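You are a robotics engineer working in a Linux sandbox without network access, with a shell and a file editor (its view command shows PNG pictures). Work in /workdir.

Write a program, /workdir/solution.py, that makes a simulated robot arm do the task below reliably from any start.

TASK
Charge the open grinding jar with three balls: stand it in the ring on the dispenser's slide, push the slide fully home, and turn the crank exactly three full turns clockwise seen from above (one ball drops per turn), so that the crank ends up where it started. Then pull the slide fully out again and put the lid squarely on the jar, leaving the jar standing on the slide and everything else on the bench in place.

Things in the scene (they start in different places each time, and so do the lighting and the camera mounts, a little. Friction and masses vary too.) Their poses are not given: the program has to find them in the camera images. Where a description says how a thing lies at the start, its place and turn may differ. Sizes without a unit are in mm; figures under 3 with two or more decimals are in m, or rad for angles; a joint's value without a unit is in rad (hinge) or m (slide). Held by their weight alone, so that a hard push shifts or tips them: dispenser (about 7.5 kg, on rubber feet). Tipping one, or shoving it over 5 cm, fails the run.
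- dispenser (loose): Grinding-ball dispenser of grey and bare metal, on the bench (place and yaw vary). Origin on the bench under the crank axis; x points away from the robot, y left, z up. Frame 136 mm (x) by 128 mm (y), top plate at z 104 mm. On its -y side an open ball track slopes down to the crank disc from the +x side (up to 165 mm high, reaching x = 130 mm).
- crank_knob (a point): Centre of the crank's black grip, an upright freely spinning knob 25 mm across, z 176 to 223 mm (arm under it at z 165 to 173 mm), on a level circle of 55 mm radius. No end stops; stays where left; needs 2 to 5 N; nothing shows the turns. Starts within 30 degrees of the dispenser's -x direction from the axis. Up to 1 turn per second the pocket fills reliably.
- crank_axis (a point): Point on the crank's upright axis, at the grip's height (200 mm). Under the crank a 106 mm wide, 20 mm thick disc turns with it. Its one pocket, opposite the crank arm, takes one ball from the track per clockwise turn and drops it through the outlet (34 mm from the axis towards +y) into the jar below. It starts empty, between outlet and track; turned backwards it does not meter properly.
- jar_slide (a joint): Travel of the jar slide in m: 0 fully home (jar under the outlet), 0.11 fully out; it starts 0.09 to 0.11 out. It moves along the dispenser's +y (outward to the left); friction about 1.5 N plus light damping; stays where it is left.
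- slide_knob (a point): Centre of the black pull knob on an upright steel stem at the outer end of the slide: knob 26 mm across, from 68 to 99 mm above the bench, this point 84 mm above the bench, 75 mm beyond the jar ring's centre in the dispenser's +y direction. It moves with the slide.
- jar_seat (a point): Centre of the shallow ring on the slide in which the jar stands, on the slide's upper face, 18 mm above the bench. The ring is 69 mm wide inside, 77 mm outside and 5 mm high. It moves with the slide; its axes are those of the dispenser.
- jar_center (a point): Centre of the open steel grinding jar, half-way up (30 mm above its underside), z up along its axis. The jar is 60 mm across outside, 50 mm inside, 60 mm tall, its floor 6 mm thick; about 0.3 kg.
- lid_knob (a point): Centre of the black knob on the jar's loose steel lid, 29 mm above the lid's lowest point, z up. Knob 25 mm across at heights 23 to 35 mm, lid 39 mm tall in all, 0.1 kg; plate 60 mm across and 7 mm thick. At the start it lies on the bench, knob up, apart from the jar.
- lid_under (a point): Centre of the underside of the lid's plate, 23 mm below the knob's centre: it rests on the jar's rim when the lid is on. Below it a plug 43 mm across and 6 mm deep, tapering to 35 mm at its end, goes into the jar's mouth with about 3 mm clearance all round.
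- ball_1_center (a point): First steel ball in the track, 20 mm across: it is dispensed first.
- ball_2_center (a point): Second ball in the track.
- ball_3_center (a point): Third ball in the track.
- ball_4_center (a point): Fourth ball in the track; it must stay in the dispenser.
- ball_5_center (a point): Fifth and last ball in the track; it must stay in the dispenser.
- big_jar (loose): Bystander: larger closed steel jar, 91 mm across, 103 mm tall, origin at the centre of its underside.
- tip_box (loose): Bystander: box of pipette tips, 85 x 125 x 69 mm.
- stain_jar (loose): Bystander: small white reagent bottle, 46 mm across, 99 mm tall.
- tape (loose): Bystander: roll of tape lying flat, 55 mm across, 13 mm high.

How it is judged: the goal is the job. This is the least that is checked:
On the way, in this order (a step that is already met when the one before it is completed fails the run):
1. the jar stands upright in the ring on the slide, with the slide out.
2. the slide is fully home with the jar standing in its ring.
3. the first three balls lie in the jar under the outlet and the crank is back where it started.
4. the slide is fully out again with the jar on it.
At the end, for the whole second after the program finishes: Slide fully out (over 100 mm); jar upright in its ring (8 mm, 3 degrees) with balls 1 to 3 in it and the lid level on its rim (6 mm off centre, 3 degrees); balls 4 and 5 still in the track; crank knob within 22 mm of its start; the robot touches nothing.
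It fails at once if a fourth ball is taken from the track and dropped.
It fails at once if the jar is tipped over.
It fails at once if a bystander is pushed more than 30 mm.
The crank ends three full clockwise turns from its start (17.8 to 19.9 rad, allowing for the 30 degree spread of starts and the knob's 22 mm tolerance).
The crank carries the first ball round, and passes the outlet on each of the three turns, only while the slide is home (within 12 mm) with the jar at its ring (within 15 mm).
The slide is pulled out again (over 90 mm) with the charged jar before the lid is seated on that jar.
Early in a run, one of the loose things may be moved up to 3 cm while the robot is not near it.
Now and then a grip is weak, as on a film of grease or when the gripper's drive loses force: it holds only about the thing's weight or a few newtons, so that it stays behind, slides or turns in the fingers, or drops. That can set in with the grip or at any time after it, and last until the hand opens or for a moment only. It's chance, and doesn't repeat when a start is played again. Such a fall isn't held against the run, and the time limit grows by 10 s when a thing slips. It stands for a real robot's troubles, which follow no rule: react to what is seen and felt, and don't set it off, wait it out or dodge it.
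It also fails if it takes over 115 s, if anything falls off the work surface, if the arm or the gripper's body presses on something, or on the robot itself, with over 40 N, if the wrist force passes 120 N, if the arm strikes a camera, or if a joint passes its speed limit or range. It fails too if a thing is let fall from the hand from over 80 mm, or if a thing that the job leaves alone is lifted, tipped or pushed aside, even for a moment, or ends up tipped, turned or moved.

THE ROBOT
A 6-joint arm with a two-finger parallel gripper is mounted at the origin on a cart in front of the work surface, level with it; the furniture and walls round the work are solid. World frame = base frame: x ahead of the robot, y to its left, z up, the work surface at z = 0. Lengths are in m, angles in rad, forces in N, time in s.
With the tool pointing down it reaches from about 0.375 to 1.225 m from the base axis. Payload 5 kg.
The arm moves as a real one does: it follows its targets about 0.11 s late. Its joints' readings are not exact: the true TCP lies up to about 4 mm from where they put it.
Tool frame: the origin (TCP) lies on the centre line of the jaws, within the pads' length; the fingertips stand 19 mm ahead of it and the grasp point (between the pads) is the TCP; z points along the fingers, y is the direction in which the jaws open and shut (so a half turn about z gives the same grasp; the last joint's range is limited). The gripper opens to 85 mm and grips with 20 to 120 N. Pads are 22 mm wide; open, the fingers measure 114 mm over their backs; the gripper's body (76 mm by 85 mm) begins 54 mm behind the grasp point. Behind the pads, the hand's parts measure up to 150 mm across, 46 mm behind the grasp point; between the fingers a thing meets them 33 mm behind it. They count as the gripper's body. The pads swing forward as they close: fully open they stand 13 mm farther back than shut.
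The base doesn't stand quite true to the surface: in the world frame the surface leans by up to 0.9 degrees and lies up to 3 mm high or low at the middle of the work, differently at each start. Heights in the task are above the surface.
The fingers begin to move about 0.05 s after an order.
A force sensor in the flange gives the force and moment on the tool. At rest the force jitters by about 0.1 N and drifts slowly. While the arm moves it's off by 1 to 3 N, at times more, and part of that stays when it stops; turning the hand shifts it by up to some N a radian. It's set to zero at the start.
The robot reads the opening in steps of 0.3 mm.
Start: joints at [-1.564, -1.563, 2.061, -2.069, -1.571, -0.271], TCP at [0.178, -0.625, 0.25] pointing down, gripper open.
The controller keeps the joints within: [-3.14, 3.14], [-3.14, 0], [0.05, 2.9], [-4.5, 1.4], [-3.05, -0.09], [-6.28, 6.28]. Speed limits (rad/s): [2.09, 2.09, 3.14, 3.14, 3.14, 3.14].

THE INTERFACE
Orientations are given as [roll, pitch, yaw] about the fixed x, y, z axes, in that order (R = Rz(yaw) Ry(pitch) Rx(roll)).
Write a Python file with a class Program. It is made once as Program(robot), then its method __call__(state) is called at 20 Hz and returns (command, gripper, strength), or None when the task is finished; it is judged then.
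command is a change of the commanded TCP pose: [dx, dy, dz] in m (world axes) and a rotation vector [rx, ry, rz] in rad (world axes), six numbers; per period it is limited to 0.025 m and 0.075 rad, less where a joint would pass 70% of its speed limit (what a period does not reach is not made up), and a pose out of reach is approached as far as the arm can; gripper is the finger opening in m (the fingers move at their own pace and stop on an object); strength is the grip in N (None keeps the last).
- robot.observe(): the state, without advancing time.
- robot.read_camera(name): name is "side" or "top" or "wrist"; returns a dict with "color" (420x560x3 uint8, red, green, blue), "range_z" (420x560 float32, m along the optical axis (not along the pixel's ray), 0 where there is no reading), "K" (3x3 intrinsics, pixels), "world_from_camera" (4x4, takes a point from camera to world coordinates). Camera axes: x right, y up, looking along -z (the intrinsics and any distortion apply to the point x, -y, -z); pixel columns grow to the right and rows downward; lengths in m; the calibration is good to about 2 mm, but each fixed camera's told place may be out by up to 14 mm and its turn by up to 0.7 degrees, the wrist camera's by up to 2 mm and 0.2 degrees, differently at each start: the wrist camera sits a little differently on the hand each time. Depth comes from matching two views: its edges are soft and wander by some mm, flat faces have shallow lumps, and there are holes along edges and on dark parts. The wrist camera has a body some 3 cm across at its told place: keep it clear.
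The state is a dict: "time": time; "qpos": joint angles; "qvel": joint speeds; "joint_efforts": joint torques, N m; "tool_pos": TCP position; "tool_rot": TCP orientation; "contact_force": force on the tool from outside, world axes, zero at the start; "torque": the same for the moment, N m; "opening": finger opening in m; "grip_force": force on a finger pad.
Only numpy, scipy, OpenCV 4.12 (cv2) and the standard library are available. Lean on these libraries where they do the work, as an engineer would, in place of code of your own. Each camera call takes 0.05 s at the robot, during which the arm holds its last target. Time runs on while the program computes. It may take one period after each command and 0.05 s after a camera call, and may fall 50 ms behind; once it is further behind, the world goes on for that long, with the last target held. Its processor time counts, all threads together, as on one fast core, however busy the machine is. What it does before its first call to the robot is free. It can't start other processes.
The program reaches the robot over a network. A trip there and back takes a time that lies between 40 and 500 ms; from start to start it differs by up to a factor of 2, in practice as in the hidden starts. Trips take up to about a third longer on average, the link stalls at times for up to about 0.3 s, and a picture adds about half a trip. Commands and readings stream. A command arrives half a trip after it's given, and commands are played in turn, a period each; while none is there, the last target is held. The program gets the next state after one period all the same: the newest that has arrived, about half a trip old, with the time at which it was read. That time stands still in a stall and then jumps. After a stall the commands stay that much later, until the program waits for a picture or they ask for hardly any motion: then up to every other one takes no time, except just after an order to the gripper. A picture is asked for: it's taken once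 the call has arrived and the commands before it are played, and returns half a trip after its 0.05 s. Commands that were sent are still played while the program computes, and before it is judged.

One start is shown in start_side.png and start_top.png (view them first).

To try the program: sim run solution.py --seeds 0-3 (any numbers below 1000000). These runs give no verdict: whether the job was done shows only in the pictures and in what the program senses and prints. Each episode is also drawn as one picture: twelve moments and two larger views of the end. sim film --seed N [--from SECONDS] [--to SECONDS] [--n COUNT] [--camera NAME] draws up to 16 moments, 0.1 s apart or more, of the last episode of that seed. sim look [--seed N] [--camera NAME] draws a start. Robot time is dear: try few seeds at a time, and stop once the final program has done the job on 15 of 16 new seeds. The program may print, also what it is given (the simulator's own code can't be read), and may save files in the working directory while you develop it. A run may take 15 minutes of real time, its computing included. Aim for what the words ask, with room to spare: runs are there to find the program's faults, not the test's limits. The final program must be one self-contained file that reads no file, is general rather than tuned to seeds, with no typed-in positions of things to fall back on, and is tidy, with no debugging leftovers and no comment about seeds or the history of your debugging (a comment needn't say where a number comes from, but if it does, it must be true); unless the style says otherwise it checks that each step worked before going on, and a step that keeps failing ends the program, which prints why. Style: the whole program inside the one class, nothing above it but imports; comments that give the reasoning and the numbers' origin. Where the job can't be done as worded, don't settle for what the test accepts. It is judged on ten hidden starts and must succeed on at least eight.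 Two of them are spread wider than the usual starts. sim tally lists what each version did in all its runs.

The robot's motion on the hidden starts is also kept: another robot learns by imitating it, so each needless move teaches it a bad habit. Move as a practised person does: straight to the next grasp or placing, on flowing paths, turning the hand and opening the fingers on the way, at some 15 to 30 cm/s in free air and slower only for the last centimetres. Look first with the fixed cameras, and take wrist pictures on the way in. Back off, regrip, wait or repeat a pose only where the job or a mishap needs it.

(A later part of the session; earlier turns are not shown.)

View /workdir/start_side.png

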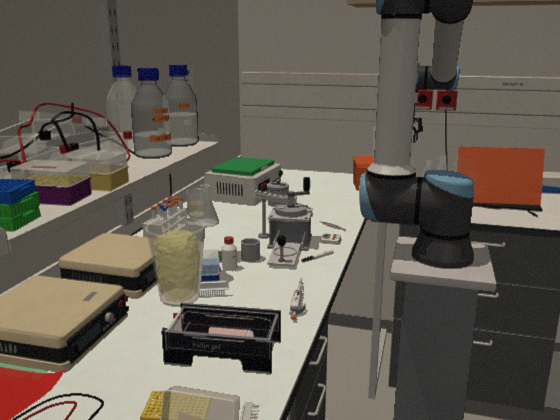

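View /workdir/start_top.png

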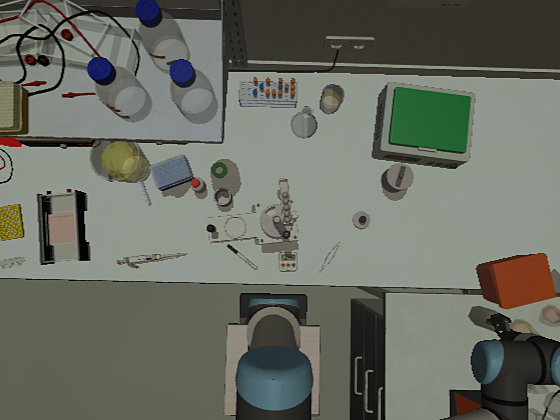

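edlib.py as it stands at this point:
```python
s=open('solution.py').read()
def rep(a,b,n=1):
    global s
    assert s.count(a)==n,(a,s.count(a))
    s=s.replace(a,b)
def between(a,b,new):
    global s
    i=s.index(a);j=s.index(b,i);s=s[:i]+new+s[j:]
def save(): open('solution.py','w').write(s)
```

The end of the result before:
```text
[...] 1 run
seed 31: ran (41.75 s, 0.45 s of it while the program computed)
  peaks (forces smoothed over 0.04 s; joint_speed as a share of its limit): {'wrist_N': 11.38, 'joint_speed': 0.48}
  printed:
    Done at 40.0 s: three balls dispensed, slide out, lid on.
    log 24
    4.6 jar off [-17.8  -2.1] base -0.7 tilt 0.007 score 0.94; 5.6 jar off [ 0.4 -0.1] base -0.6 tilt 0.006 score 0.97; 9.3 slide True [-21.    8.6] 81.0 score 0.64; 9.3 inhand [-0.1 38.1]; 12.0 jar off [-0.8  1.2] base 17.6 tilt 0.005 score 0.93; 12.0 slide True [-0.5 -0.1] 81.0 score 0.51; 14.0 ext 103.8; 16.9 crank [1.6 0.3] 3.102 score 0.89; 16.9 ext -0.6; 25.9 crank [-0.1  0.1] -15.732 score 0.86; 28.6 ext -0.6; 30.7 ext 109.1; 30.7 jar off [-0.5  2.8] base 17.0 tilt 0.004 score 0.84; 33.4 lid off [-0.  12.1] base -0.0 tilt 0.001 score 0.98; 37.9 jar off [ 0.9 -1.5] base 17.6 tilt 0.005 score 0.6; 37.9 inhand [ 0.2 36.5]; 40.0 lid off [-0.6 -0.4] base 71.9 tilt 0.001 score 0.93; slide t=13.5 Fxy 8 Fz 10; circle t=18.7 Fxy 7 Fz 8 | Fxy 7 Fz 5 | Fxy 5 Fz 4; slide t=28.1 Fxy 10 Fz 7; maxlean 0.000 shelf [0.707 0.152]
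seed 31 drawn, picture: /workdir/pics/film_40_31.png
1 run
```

```bash
cd /workdir; for s in 19 88 25 13 117 20 27 21; do p=$(sim film --seed $s --from 0 --to 11.25 --n 16 --camera top | awk '{print $2}'); cp $p f_$s.png; done
python3 - <<'E'
import cv2,numpy as np
rows=[]
for s in (19,88,25,13,117,20,27,21):
    im=cv2.imread(f'f_{s}.png');h,w=im.shape[0]//4,im.shape[1]//4
    F=[im[i//4*h:i//4*h+h,i%4*w:i%4*w+w][75:150,80:235].astype(int) for i in range(16)]
    rows.append(np.hstack([np.clip(128+F[i]-F[0],0,255) if i else F[0] for i in (0,1,2,3,4,5,6,7,8,10,12,15)]))
cv2.imwrite('a.png',np.vstack(rows).astype('u1'))
E
rm f_*.png
```

View /workdir/a.png

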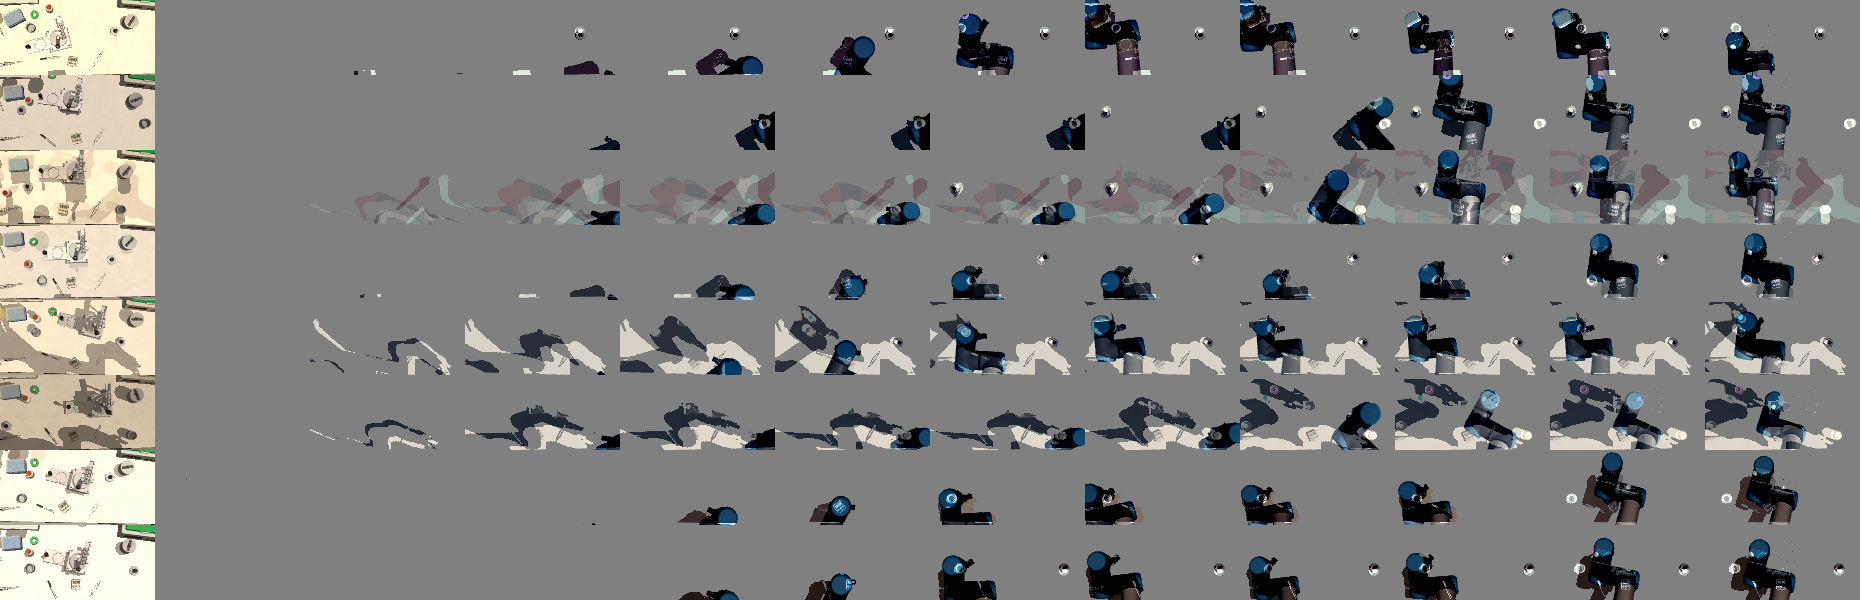

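```bash
cd /workdir; sed -n '1,25p;245,660p' solution.py; awk 'length>120' solution.py | wc -l; wc -l solution.py
```

```text
import cv2
import numpy as np
from scipy import ndimage, optimize
from scipy.spatial.transform import Rotation


class Program:
    """Charges the grinding jar with three balls and puts its lid on.

    The top camera gives the rough layout; a wrist picture on the way in to each
    grasp or placing gives the exact place, and one on the way out checks the
    result. The job is a generator that yields once per control period. It sets a
    position and a yaw: the hand points down, except right beside the shelf.

    Units: m, rad, s, N; heights are above the bench. The main sizes of the things
    and the hand are the task's; figures marked "measured" come from this robot's
    pictures and readings.
    """

    DT = 0.05
    TRIES = 4                  # attempts at a step before the program gives up

    # Motion. At these rates no joint reaches 70 % of its speed limit, so no command is
    # clipped and the program's own sum of them stays the commanded pose.
    SPEED, ACCEL, YAW_RATE = 0.28, 0.7, 1.2
            print("The lid does not sit squarely: taking it again.")
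        raise self.Failure("the lid could not be put squarely on the jar")

    # ------------------------------------------------------------ manipulation

    def pick(self, part, place, disturbed):
        """Goes to the part that should be near place and closes the fingers on it.

        A part that has been disturbed may have come to rest on the dispenser, at any height.
        """
        bases = np.arange(0, 0.13, 0.006) if disturbed else [0.0]
        # Early in the run a thing may be moved until the hand is right by it, so the last
        # look at the jar is taken with the fingertips just over its rim.
        early = part is self.JAR and not disturbed
        close = part["top"] + 0.035
        self.opening = part["opening"]
        for attempt in range(self.TRIES):
            self.forget(place)
            yaw = self.choose_yaw(part, place, 0.0, [self.obstacles])
            floor = self.lowest(self.obstacles, place, yaw, self.doubt)
            # With nothing tall near by, that close look is the only one needed.
            direct = early and attempt == 0 and floor < 0.045
            height = close if direct else max(0.2 if disturbed else 0.16, floor + 0.02)
            yield from self.travel(self.view.above(place, height), yaw)
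            self.look()
            # The top camera may be 3 cm out, and the part may have been moved by 3 cm.
            found = self.find_part(part, place, 0.12 if disturbed else 0.08, bases)
            if not found:
                print(f"The {part['name']} is not where it was expected.")
                if not direct:
                    place = yield from self.search(part, place)
                continue
            xy, base = found["xy"], found["base"]
            # Neighbours may have been moved too, so the hand's room is checked in this picture.
            near = self.obstacles_in_view(xy, base)
            if self.lowest(near, xy, yaw, 0.008) > base + part["grip"] - 0.003 or self.shelf_gap(xy, yaw) < 0.015:
                yaw = self.choose_yaw(part, xy, base, [near, self.obstacles])
            if early and not direct:
                yield from self.reach(xy, close, part["top"], yaw, gentle=False)
                self.look()
                found = self.find_part(part, xy, 0.04, bases)
                if not found or np.linalg.norm(found["xy"] - xy) > 0.006:
                    print(f"The {part['name']} has been moved.")
                    place = found["xy"] if found else xy
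                    continue
            yield from self.reach(xy, base + part["grip"], base + part["top"], yaw)
            if (yield from self.grip(part["width"])):
                return
            print(f"No hold on the {part['name']}: trying again.")
            yield from self.release(part["opening"])
            place, early = xy, False
        raise self.Failure(f"the {part['name']} could not be picked up")

    def set_down(self, part, xy, base):
        """Lowers the held part until its underside is at height base; False if it slips out."""
        ahead, hang = self.find_in_hand(part)
        return (yield from self.reach(xy - ahead * self.out, base + hang, base + hang, self.slide_yaw(),
                                      stop=lambda: self.lost(part["width"])))

    def after_drop(self, part):
        """Takes the shut fingers clear of the part and returns where it was last felt."""
        print(f"The {part['name']} has slipped from the fingers at {self.state['time']:.1f} s.")
        if self.pos[2] < 0.14:
            yield from self.follow([np.r_[self.pos[:2], 0.15]])
        return self.lost_at

    def search(self, part, not_at):
        """Takes the arm out of the top camera's way and finds the part somewhere else than not_at."""
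        yield from self.travel(self.home, self.yaw)
        yield from self.settle()
        self.view = self.top_view()
        self.view.h[self.view.select(not_at, 0.03, -1, 1)] = 0.2
        return self.match_part(part, self.height_map(self.view))

    def move_slide(self, target):
        """Takes the slide by its knob to the end stop at the given extension and lets go."""
        self.opening = self.KNOB_OPEN
        for _ in range(self.TRIES):
            # The knob is straight-sided up to 92 mm (measured). The tips stay 5 mm above the
            # jar's rim, so that a hand that slips off the knob passes over the jar.
            yield from self.reach(self.knob, 0.102, 0.099, self.slide_yaw())
            held = yield from self.grip(self.KNOB_WIDTH)
            if held:
                # Going 0.8 mm beyond the stop presses the slide against it with some 10 N.
                distance = target - np.clip(self.extension(), 0, self.TRAVEL) + (0.0008 if target else -0.0008)
                goal = self.pos + distance * np.r_[self.out, self.out @ self.view.slope]
                held = yield from self.follow([goal], speed=0.15, gentle=True, stop=self.knob_lost)
                yield from self.wait(self.LAG)
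            yield from self.release(self.KNOB_OPEN)
            if held:
                return
            print("The fingers have no hold on the slide's knob: taking it again.")
            yield from self.look_for_slide_knob()
        raise self.Failure("the slide's knob keeps slipping from the fingers")

    def look_for_slide_knob(self):
        """Finds the knob from a place where its whole travel is in the picture."""
        goal = self.view.above(self.knob_at(0.04), 0.18)
        corner = np.r_[self.pos[:2], 0.15] if self.pos[2] < goal[2] else np.r_[goal[:2], self.pos[2]]
        yield from self.follow([corner, goal], rounding=0.012)
        self.look()
        if not self.find_slide_knob(self.knob_at(self.TRAVEL / 2), 0.07):
            raise self.Failure("the slide's knob was not found")

    def circle(self, end):
        """Carries the held knob round to the angle end; crank_angle follows the real hand.

        The arm is stiff (roughly 12 N/mm sideways and 25 N/mm upwards, from force readings)
        and some 22 N at the knob would rock the dispenser (74 N x 0.06 m / 0.2 m). Forces
        arrive too late to react to one by one, but they repeat each turn, so the circle's
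        radius, centre, height and tilt give way to them, over about one turn.
        """
        start, origin = self.crank_angle, self.pos.copy()
        centre = origin[:2] - self.CRANK_R * self.unit(start)
        stiffness = np.array([12e3, 25e3])
        give = np.zeros((2, 3))        # radial and upward shift: constant, cosine and sine part
        # Half a turn per second, 17 cm/s at the knob: half the rate at which the pocket still fills.
        arc = np.linspace(0, abs(end - start) * self.CRANK_R, 600)
        times, speed = self.timing(arc, np.full(len(arc), np.pi * self.CRANK_R))
        for t in np.arange(self.DT, times[-1] + self.DT, self.DT):
            way = self.unit(np.interp(t, times, np.linspace(start, end, len(arc))))
            outward, upward = give @ np.r_[1, way]
            # The lagging arm runs inside a commanded circle, by 1.6 % at 2.8 rad/s (measured).
            rate = np.interp(t, times, speed) / self.CRANK_R
            xy = centre + (self.CRANK_R * (1 + 0.002 * rate ** 2) + outward) * way
            self.pos = np.r_[xy, origin[2] + (xy - origin[:2]) @ self.view.slope + upward]
            read_at = self.state["time"]
            yield
            if self.knob_lost():
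                return
            if self.state["time"] > read_at:
                arm = self.state["tool_pos"][:2] - centre
                self.crank_angle += self.wrap(np.arctan2(arm[1], arm[0]) - self.crank_angle)
                way, force = self.unit(self.crank_angle), self.state["contact_force"] - self.tare
                error = np.array([force[:2] @ way, force[2]]) / stiffness
                give = (give + 0.4 * self.DT * np.outer(error, np.r_[1, 2 * way])).clip(-0.003, 0.003)
        self.crank_angle = end
        yield from self.wait(self.LAG)

    def look_at_crank(self, angle, outward):
        """Rises above the crank's knob, expected at angle, and finds the crank from there.

        outward is the hand's place along the slide. Both keep the fingers out of the way
        of the knob, the hub and the track.
        """
        ahead = self.unit(self.slide_yaw() - np.pi / 2)
        xy = self.axis + 0.8 * self.CRANK_R * (self.unit(angle) @ ahead) * ahead + outward * self.out
        goal = self.view.above(xy, 0.268)
        # Straight up first, beside the frame or off the knob, and only then across.
        rounding = 0.03 if goal[2] - self.pos[2] > 0.1 else 0.008
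        yield from self.follow([np.r_[self.pos[:2], goal[2] - 0.008], goal], rounding=rounding)
        self.look()
        self.find_crank()

    def reach(self, xy, height, top, yaw=None, gentle=True, stop=None):
        """Lines up some 35 mm or more above top, then comes straight down to height, slowly at the end."""
        goal, over = self.view.above(xy, height), self.view.above(xy, top + 0.035)
        rise = [np.r_[self.pos[:2], over[2]]] if self.pos[2] < over[2] - 0.015 else []
        # From above the crank, or with the hand still to be turned, there is no room to slant down.
        level = self.pos[2] > 0.24 or (yaw is not None and abs(yaw - self.yaw) > 0.15)
        if not rise:
            over[2] = self.pos[2] if level else min(self.pos[2], max(over[2], (self.pos[2] + goal[2]) / 2))
        return (yield from self.follow([*rise, over, goal], yaw, rounding=0.012, gentle=gentle, stop=stop))

    def grip(self, width):
        """Closes the fingers; True once they press on something of the given width."""
        self.opening = 0.0
        # Turning the hand shifts the force reading, so it is zeroed while the fingers are still free.
        self.tare = np.array(self.state["contact_force"])
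        touched = np.inf
        for _ in range(int(2.5 / self.DT)):
            yield
            opening, now = self.state["opening"], self.state["time"]
            if opening > width + 0.006:
                self.tare += 0.4 * (self.state["contact_force"] - self.tare)
                continue
            touched = min(touched, now)
            if opening < width - 0.005 or now > touched + 0.4:
                break
            if self.state["grip_force"] > 0.5 * self.GRIP:
                return True
        return False

    def release(self, opening):
        self.opening = opening
        yield from self.wait(0.25)

    def lost(self, width):
        """True when the fingers have closed past the thing they held."""
        self.lost_at = np.array(self.state["tool_pos"][:2])
        return self.state["opening"] < width - 0.005

    def knob_lost(self):
        """True when a knob has left the fingers, or they no longer press on it."""
        return self.lost(self.KNOB_WIDTH) or self.state["grip_force"] < 0.15 * self.GRIP

    # ------------------------------------------------------------------ motion

    def wait(self, seconds):
        for _ in range(round(seconds / self.DT)):
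            yield

    def settle(self):
        """Holds still until the delayed readings show the arm at rest at its target."""
        for _ in range(int(1.5 / self.DT)):
            yield
            if (np.linalg.norm(self.state["tool_pos"] - self.pos) < 0.004
                    and np.abs(self.state["qvel"]).max() < 0.01):
                return

    def timing(self, arc, limit):
        """Times and speeds along a path, from rest to rest, within limit and ACCEL."""
        square = limit ** 2
        square[[0, -1]] = 0
        ramp = 2 * self.ACCEL * arc
        square = np.minimum(square, np.minimum.accumulate(square - ramp) + ramp)
        square = np.minimum(square, np.minimum.accumulate((square + ramp)[::-1])[::-1] - ramp)
        speed = np.sqrt(np.maximum(square, 1e-8))
        return np.r_[0, np.cumsum(2 * np.diff(arc) / (speed[1:] + speed[:-1]))], speed

    def follow(self, waypoints, yaw=None, speed=SPEED, rounding=0.02, gentle=False, stop=None):
        """Runs through the waypoints with rounded corners; False if stop() ends it early.

        The hand turns while it moves sideways, so that it comes down and goes up
        between things without turning. gentle slows the last 15 mm.
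        """
        corners = np.vstack([self.pos, *waypoints])
        marks = self.arc_length(corners)
        turn = 0.0 if yaw is None else yaw - self.yaw
        if marks[-1] < 1e-4:
            return True
        count = max(int(marks[-1] / 0.001), 20)
        even = np.linspace(0, marks[-1], count)
        path = np.column_stack([np.interp(even, marks, column) for column in corners.T])
        # Mirroring the ends keeps them, and their directions, through the smoothing.
        sigma = rounding / even[1]
        pad = int(4 * sigma) + 1
        padded = np.pad(path, ((pad, pad), (0, 0)), "reflect", reflect_type="odd")
        path = ndimage.gaussian_filter1d(padded, sigma, axis=0)[pad:-pad]
        arc = self.arc_length(path) + 1e-9 * np.arange(count)
        share = self.arc_length(path[:, :2]) + 0.005 * np.minimum(arc / marks[1].clip(0.001), 1)
        yaws = self.yaw + turn * share / share[-1]

        bend = np.linalg.norm(np.gradient(np.gradient(path, arc, axis=0), arc, axis=0), axis=1)
        limit = np.minimum(speed, np.sqrt(1.5 * self.ACCEL / (bend + 1e-6)))
        limit = np.minimum(limit, self.YAW_RATE / (np.abs(np.gradient(yaws, arc)) + 1e-6))
        if gentle:
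            limit = np.minimum(limit, 0.02 + 5 * (arc[-1] - arc))
        times, _ = self.timing(arc, limit)
        for t in np.linspace(0, times[-1], int(np.ceil(times[-1] / self.DT)) + 1)[1:]:
            self.pos = np.array([np.interp(t, times, column) for column in path.T])
            self.yaw = float(np.interp(t, times, yaws))
            yield
            if stop and stop():
                return False
        return True

    def travel(self, goal, yaw, load=None, stop=None):
        """Goes to goal on the lowest arch that clears everything on the bench."""
        track, yaws = np.linspace(self.pos[:2], goal[:2], 25), np.linspace(self.yaw, yaw, 25)
        # The line is bowed away from the robot's base or from the shelf if it passes too near.
        bow = 0.004 * np.outer(np.sin(np.linspace(0, np.pi, 25)), track[12] / np.linalg.norm(track[12]))
        for _ in range(40):
            radius, gap = np.linalg.norm(track, axis=1), self.shelf_gap(track, yaws)
            if radius.min() < min(self.MIN_REACH, radius[0], radius[-1]) - 0.002:
                track += bow
            elif gap.min() < min(self.doubt, gap[0], gap[-1]) - 0.005:
                track -= bow
            else:
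                break
        # 25 mm of air under the hand and its load.
        heights = np.array([self.view.above(xy, self.lowest(self.obstacles, xy, turn, self.doubt, load) + 0.025)[2]
                            for xy, turn in zip(track, yaws)])
        # From a grasp the way starts straight up, until the fingers would be clear of a
        # part that stays behind; moving sideways sooner could pull it over.
        heights[0] = max(heights[0], self.pos[2] + (0.07 if self.pos[2] < 0.13 else 0))
        heights[-1] = goal[2]
        # The taut string over these heights: the highest chord above each point.
        i, j, k = np.ogrid[:25, :25, :25]
        chords = heights[i] + (heights[j] - heights[i]) * (k - i) / np.maximum(j - i, 1)
        heights = np.where((i <= k) & (k <= j), chords, -1).max(axis=(0, 1))
        return (yield from self.follow(np.c_[track, heights], yaw, rounding=0.022, stop=stop))

    def lowest(self, obstacles, xy, yaw, margin, load=None):
        """The least TCP height at which the hand, widened by margin, clears the obstacles."""
        local = (obstacles[:, :2] - xy) @ self.rotation(yaw)
        x, y, h = local[:, 0], np.abs(local[:, 1]), obstacles[:, 2]
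        half = (load["width"] if load else self.opening) / 2
        # Boxes in the tool frame: x from, x to, half width along the jaws, underside over the TCP.
        boxes = [(-0.014, 0.014, half + 0.015, -0.019),     # fingers
                 (-0.020, 0.020, 0.075, 0.020),             # finger links
                 (-0.038, 0.038, 0.043, 0.054),             # body
                 (0.0, 0.088, 0.028, 0.100)]                # camera, measured at x 66, 123 up
        if load:
            boxes.append((-0.030, 0.030, 0.030, -load["grip"]))
        floor = load["grip"] if load else 0.019
        for x0, x1, width, under in boxes:
            inside = np.hypot(x - x.clip(x0, x1), (y - width).clip(0)) <= margin
            floor = max(floor, h[inside].max(initial=0) - under)
        return floor

    def shelf_gap(self, xy, yaw):
        """Level distance from the wrist camera's body, taken as 20 mm in radius, to the shelf."""
        camera = xy + self.mount[0, 3] * self.unit(yaw).T
        return np.linalg.norm((self.shelf - camera).clip(0), axis=-1) - 0.020

    def lean_from_shelf(self):
        """Leans the hand just enough to keep the wrist off the shelf, when the work lies near it.

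        The wrist, some 50 mm in radius, passes the shelf about 0.24 m above the TCP; 28 mm
        more allow for the top camera's error. The rate leaves room for YAW_RATE in a command.
        """
        towards = (self.shelf - self.pos[:2]).clip(0) + 1e-6
        gap = np.linalg.norm(towards)
        change = -towards / gap * np.clip((0.078 - gap) / 0.24, 0, 0.28) - self.lean
        self.lean += change * min(1, 0.7 * self.DT / (np.linalg.norm(change) + 1e-9))

    def choose_yaw(self, part, xy, base, clouds):
        """The yaw for grasping a round part: little turning, shared between both trips, and room all round.

        clouds are obstacle points, the most trusted first.
        """
        final = self.slide_yaw()
        before = np.linalg.norm(xy - self.pos[:2]) + 0.05
        after = np.linalg.norm(xy - self.seat) + 0.15
        clouds = [cloud[np.linalg.norm(cloud[:, :2] - xy, axis=1) < 0.14] for cloud in clouds]

        def crowding(cloud, yaw):
            # On the scale of the turning cost, 3 is worth some 45 degrees more and 15 some 100.
            for margin, price in ((0.035, 0), (0.025, 1), (0.015, 3), (0.008, 15), (0.003, 50)):
                if (self.lowest(cloud, xy, yaw, margin) < base + part["grip"] - 0.003
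                        and self.shelf_gap(xy, yaw) > margin + 0.015):
                    return price
            return 150

        def cost(yaw):
            turning = (yaw - self.yaw) ** 2 / before + (final - yaw) ** 2 / after
            return turning + sum(crowding(cloud, yaw) * 0.1 ** rank for rank, cloud in enumerate(clouds))

        return float(min(final + np.radians(np.arange(-200, 151, 10)), key=cost))

    def slide_yaw(self):
        """Jaws across the slide, camera on the outer side, clear of the frame and the crank."""
        return float(np.arctan2(self.out[1], self.out[0]))

    def knob_at(self, extension):
        return self.axis + (self.SEAT_HOME_Y + self.SEAT_TO_KNOB + extension) * self.out

    def extension(self):
        """How far the slide was out when its knob was last seen."""
        return (self.knob - self.knob_at(0.0)) @ self.out

    # -------------------------------------------------------------- top camera

    CELL = 0.004               # about one top-camera pixel on the bench
    MAP_ORIGIN = np.array([0.12, -0.80])
    MAP_SHAPE = (220, 400)
    BLACK = 0.04               # in matching, a black pixel weighs as much as this height

    def top_view(self):
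        picture = self.robot.read_camera("top")
        depth = picture["range_z"]
        # Holes take their nearest reading, so that the black knobs stay in the picture.
        depth = depth[tuple(ndimage.distance_transform_edt(depth == 0, return_distances=False,
                                                           return_indices=True))]
        grey = picture["color"].max(axis=2)
        points = self.transform(picture["world_from_camera"], self.camera_points(depth, picture["K"]))
        # Blackness is judged against the brightest pixel near by, which discounts shadows.
        shade = grey / cv2.dilate(grey, np.ones((11, 11))).clip(1)
        view = self.View(points, np.interp(shade.ravel(), [0.3, 0.5], [1, 0]))
        # For placing the hand, z = 0 is nearer the true bench than this camera's idea of it.
        view.slope, view.level = np.zeros(2), 0.0
        return view

    def height_map(self, view):
        """Height and blackness of the bench seen from straight above."""
        cells = np.round((view.xy - self.MAP_ORIGIN) / self.CELL).astype(int)
        keep = np.all((cells >= 0) & (cells < self.MAP_SHAPE), axis=1) & (view.h < 0.26)
        order = np.flatnonzero(keep)[np.argsort(view.h[keep])]
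        layers = np.zeros((*self.MAP_SHAPE, 2), np.float32)
        empty = np.ones(self.MAP_SHAPE, bool)
        layers[tuple(cells[order].T)] = np.c_[view.h[order].clip(-0.03), self.BLACK * view.dark[order]]
        empty[tuple(cells[order].T)] = False
        # Small gaps take their neighbour; ground hidden behind things counts as bench.
        gap, nearest = ndimage.distance_transform_edt(empty, return_indices=True)
        return layers[tuple(nearest)] * (gap < 1.5)[..., None]

    def match(self, layers, model, mask):
        """Best place of a model in the map, and the rms misfit there."""
        misfit = cv2.matchTemplate(layers, model.astype(np.float32), cv2.TM_SQDIFF, mask=mask.astype(np.uint8))
        cell = np.unravel_index(np.argmin(misfit), misfit.shape)
        xy = self.MAP_ORIGIN + (np.array(cell) + len(mask) // 2) * self.CELL
        return xy, np.sqrt(max(misfit[cell], 0) / mask.sum())

    def match_part(self, part, layers):
        """Place of the jar or the lid in the map."""
        radius = np.hypot(*np.mgrid[-11:12, -11:12]) * self.CELL
        if part is self.JAR:
            # From this far the thin wall reads as a ridge some 40 mm high (measured). Heights are
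            # graded 0 for anything flat, 1 for such a ridge and 2 for what is taller than the jar.
            layers = np.interp(layers[..., 0], [0.022, 0.034, 0.07, 0.09], [0, 1, 1, 2]).astype(np.float32)
            model, limit = 1.0 * ((radius > 0.021) & (radius < 0.033)), 0.46
        else:
            knob = radius < 0.0135
            model, limit = np.dstack([np.select([knob, radius < 0.030], [0.035, 0.013]), self.BLACK * knob]), 0.013
        xy, misfit = self.match(layers, cv2.GaussianBlur(model, (0, 0), 0.7), radius < 0.042)
        if misfit > limit:
            raise self.Failure(f"no upright {part['name']} is to be seen on the bench")
        return xy

    def dispenser_shape(self, x, y):
        """Height of track, disc, frame and drawn-out slide; the track's and slide's widths are measured."""
        return np.select([(x > -0.01) & (x < 0.13) & (np.abs(y + 0.034) < 0.014),
                          np.hypot(x, y) < 0.053,
                          (np.abs(x) < 0.068) & (np.abs(y) < self.PLATE_HALF_Y),
                          (np.abs(x) < 0.043) & (y > 0) & (y < 0.22)],
0
950 solution.py
```

```bash
cd /workdir; cat > ed12.py <<'E'
from edlib import *
between("            near = self.obstacles_in_view(xy, base)",'''            yield from self.reach(xy, base + part["grip"]''','''            near = self.obstacles_in_view(xy, base)
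            if not self.has_room(part, xy, base, yaw, near, 0.008):
                yaw = self.choose_yaw(part, xy, base, [near, self.obstacles])
            if early and not direct:
                yield from self.reach(xy, close, part["top"], yaw, gentle=False)
                self.look()
                found = self.find_part(part, xy, 0.04, bases)
                moved = not found or np.linalg.norm(found["xy"] - xy) > 0.005
                place = xy = found["xy"] if found else xy
                if moved and not (found and self.has_room(part, xy, base, yaw, near, 0.008)):
                    print(f"The {part['name']} has been moved: coming in again.")
                    continue
''')
rep('''                if (self.lowest(cloud, xy, yaw, margin) < base + part["grip"] - 0.003
                        and self.shelf_gap(xy, yaw) > margin + 0.015):
''','''                if self.has_room(part, xy, base, yaw, cloud, margin):
''')
rep('''    def choose_yaw(''','''    def has_room(self, part, xy, base, yaw, obstacles, margin):
        """Whether the hand can come down on a part with margin to spare, and 15 mm more to the shelf."""
        return (self.lowest(obstacles, xy, yaw, margin) < base + part["grip"] - 0.003
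                and self.shelf_gap(xy, yaw) > margin + 0.015)

    def choose_yaw(''')
rep("gentle slows the last 15 mm.","gentle slows the last centimetres.")
save()
E
python3 ed12.py; sim run solution.py --seeds 1000-1007
```

```text
seed 1000: ran (41.98 s, 0.21 s of it while the program computed)
  peaks (forces smoothed over 0.04 s; joint_speed as a share of its limit): {'wrist_N': 20.91, 'joint_speed': 0.37}
  printed:
    Done at 40.0 s: three balls dispensed, slide out, lid on.
seed 1001: ran (41.87 s, 0.21 s of it while the program computed)
  peaks (forces smoothed over 0.04 s; joint_speed as a share of its limit): {'wrist_N': 25.58, 'joint_speed': 0.5}
  printed:
    Done at 40.1 s: three balls dispensed, slide out, lid on.
seed 1002: ran (44.1 s, 0.11 s of it while the program computed)
  peaks (forces smoothed over 0.04 s; joint_speed as a share of its limit): {'wrist_N': 19.51, 'joint_speed': 0.52}
  printed:
    Done at 42.2 s: three balls dispensed, slide out, lid on.
seed 1003: ran (39.36 s, 0.23 s of it while the program computed)
  peaks (forces smoothed over 0.04 s; joint_speed as a share of its limit): {'wrist_N': 18.29, 'joint_speed': 0.26}
  printed:
    Done at 37.5 s: three balls dispensed, slide out, lid on.
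seed 1004: ran (37.31 s, 0.12 s of it while the program computed)
  peaks (forces smoothed over 0.04 s; joint_speed as a share of its limit): {'wrist_N': 13.74, 'joint_speed': 0.33}
  printed:
    Done at 35.7 s: three balls dispensed, slide out, lid on.
seed 1005: ran (44.13 s, 0.36 s of it while the program computed)
  peaks (forces smoothed over 0.04 s; joint_speed as a share of its limit): {'wrist_N': 29.84, 'joint_speed': 0.36}
  printed:
    Done at 42.2 s: three balls dispensed, slide out, lid on.
seed 1006: ran (41.26 s, 0.12 s of it while the program computed)
  peaks (forces smoothed over 0.04 s; joint_speed as a share of its limit): {'wrist_N': 14.58, 'joint_speed': 0.36}
  printed:
    Done at 39.5 s: three balls dispensed, slide out, lid on.
seed 1007: ran (41.94 s, 0.23 s of it while the program computed)
  peaks (forces smoothed over 0.04 s; joint_speed as a share of its limit): {'wrist_N': 22.97, 'joint_speed': 0.37}
  printed:
    Done at 40.2 s: three balls dispensed, slide out, lid on.
seed 1000 drawn, picture: /workdir/pics/film_48_1000.png
seed 1001 drawn, picture: /workdir/pics/film_48_1001.png
seed 1002 drawn, picture: /workdir/pics/film_48_1002.png
seed 1003 drawn, picture: /workdir/pics/film_48_1003.png
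seed 1004 drawn, picture: /workdir/pics/film_48_1004.png
seed 1005 drawn, picture: /workdir/pics/film_48_1005.png
seed 1006 drawn, picture: /workdir/pics/film_48_1006.png
seed 1007 drawn, picture: /workdir/pics/film_48_1007.png
8 run
```

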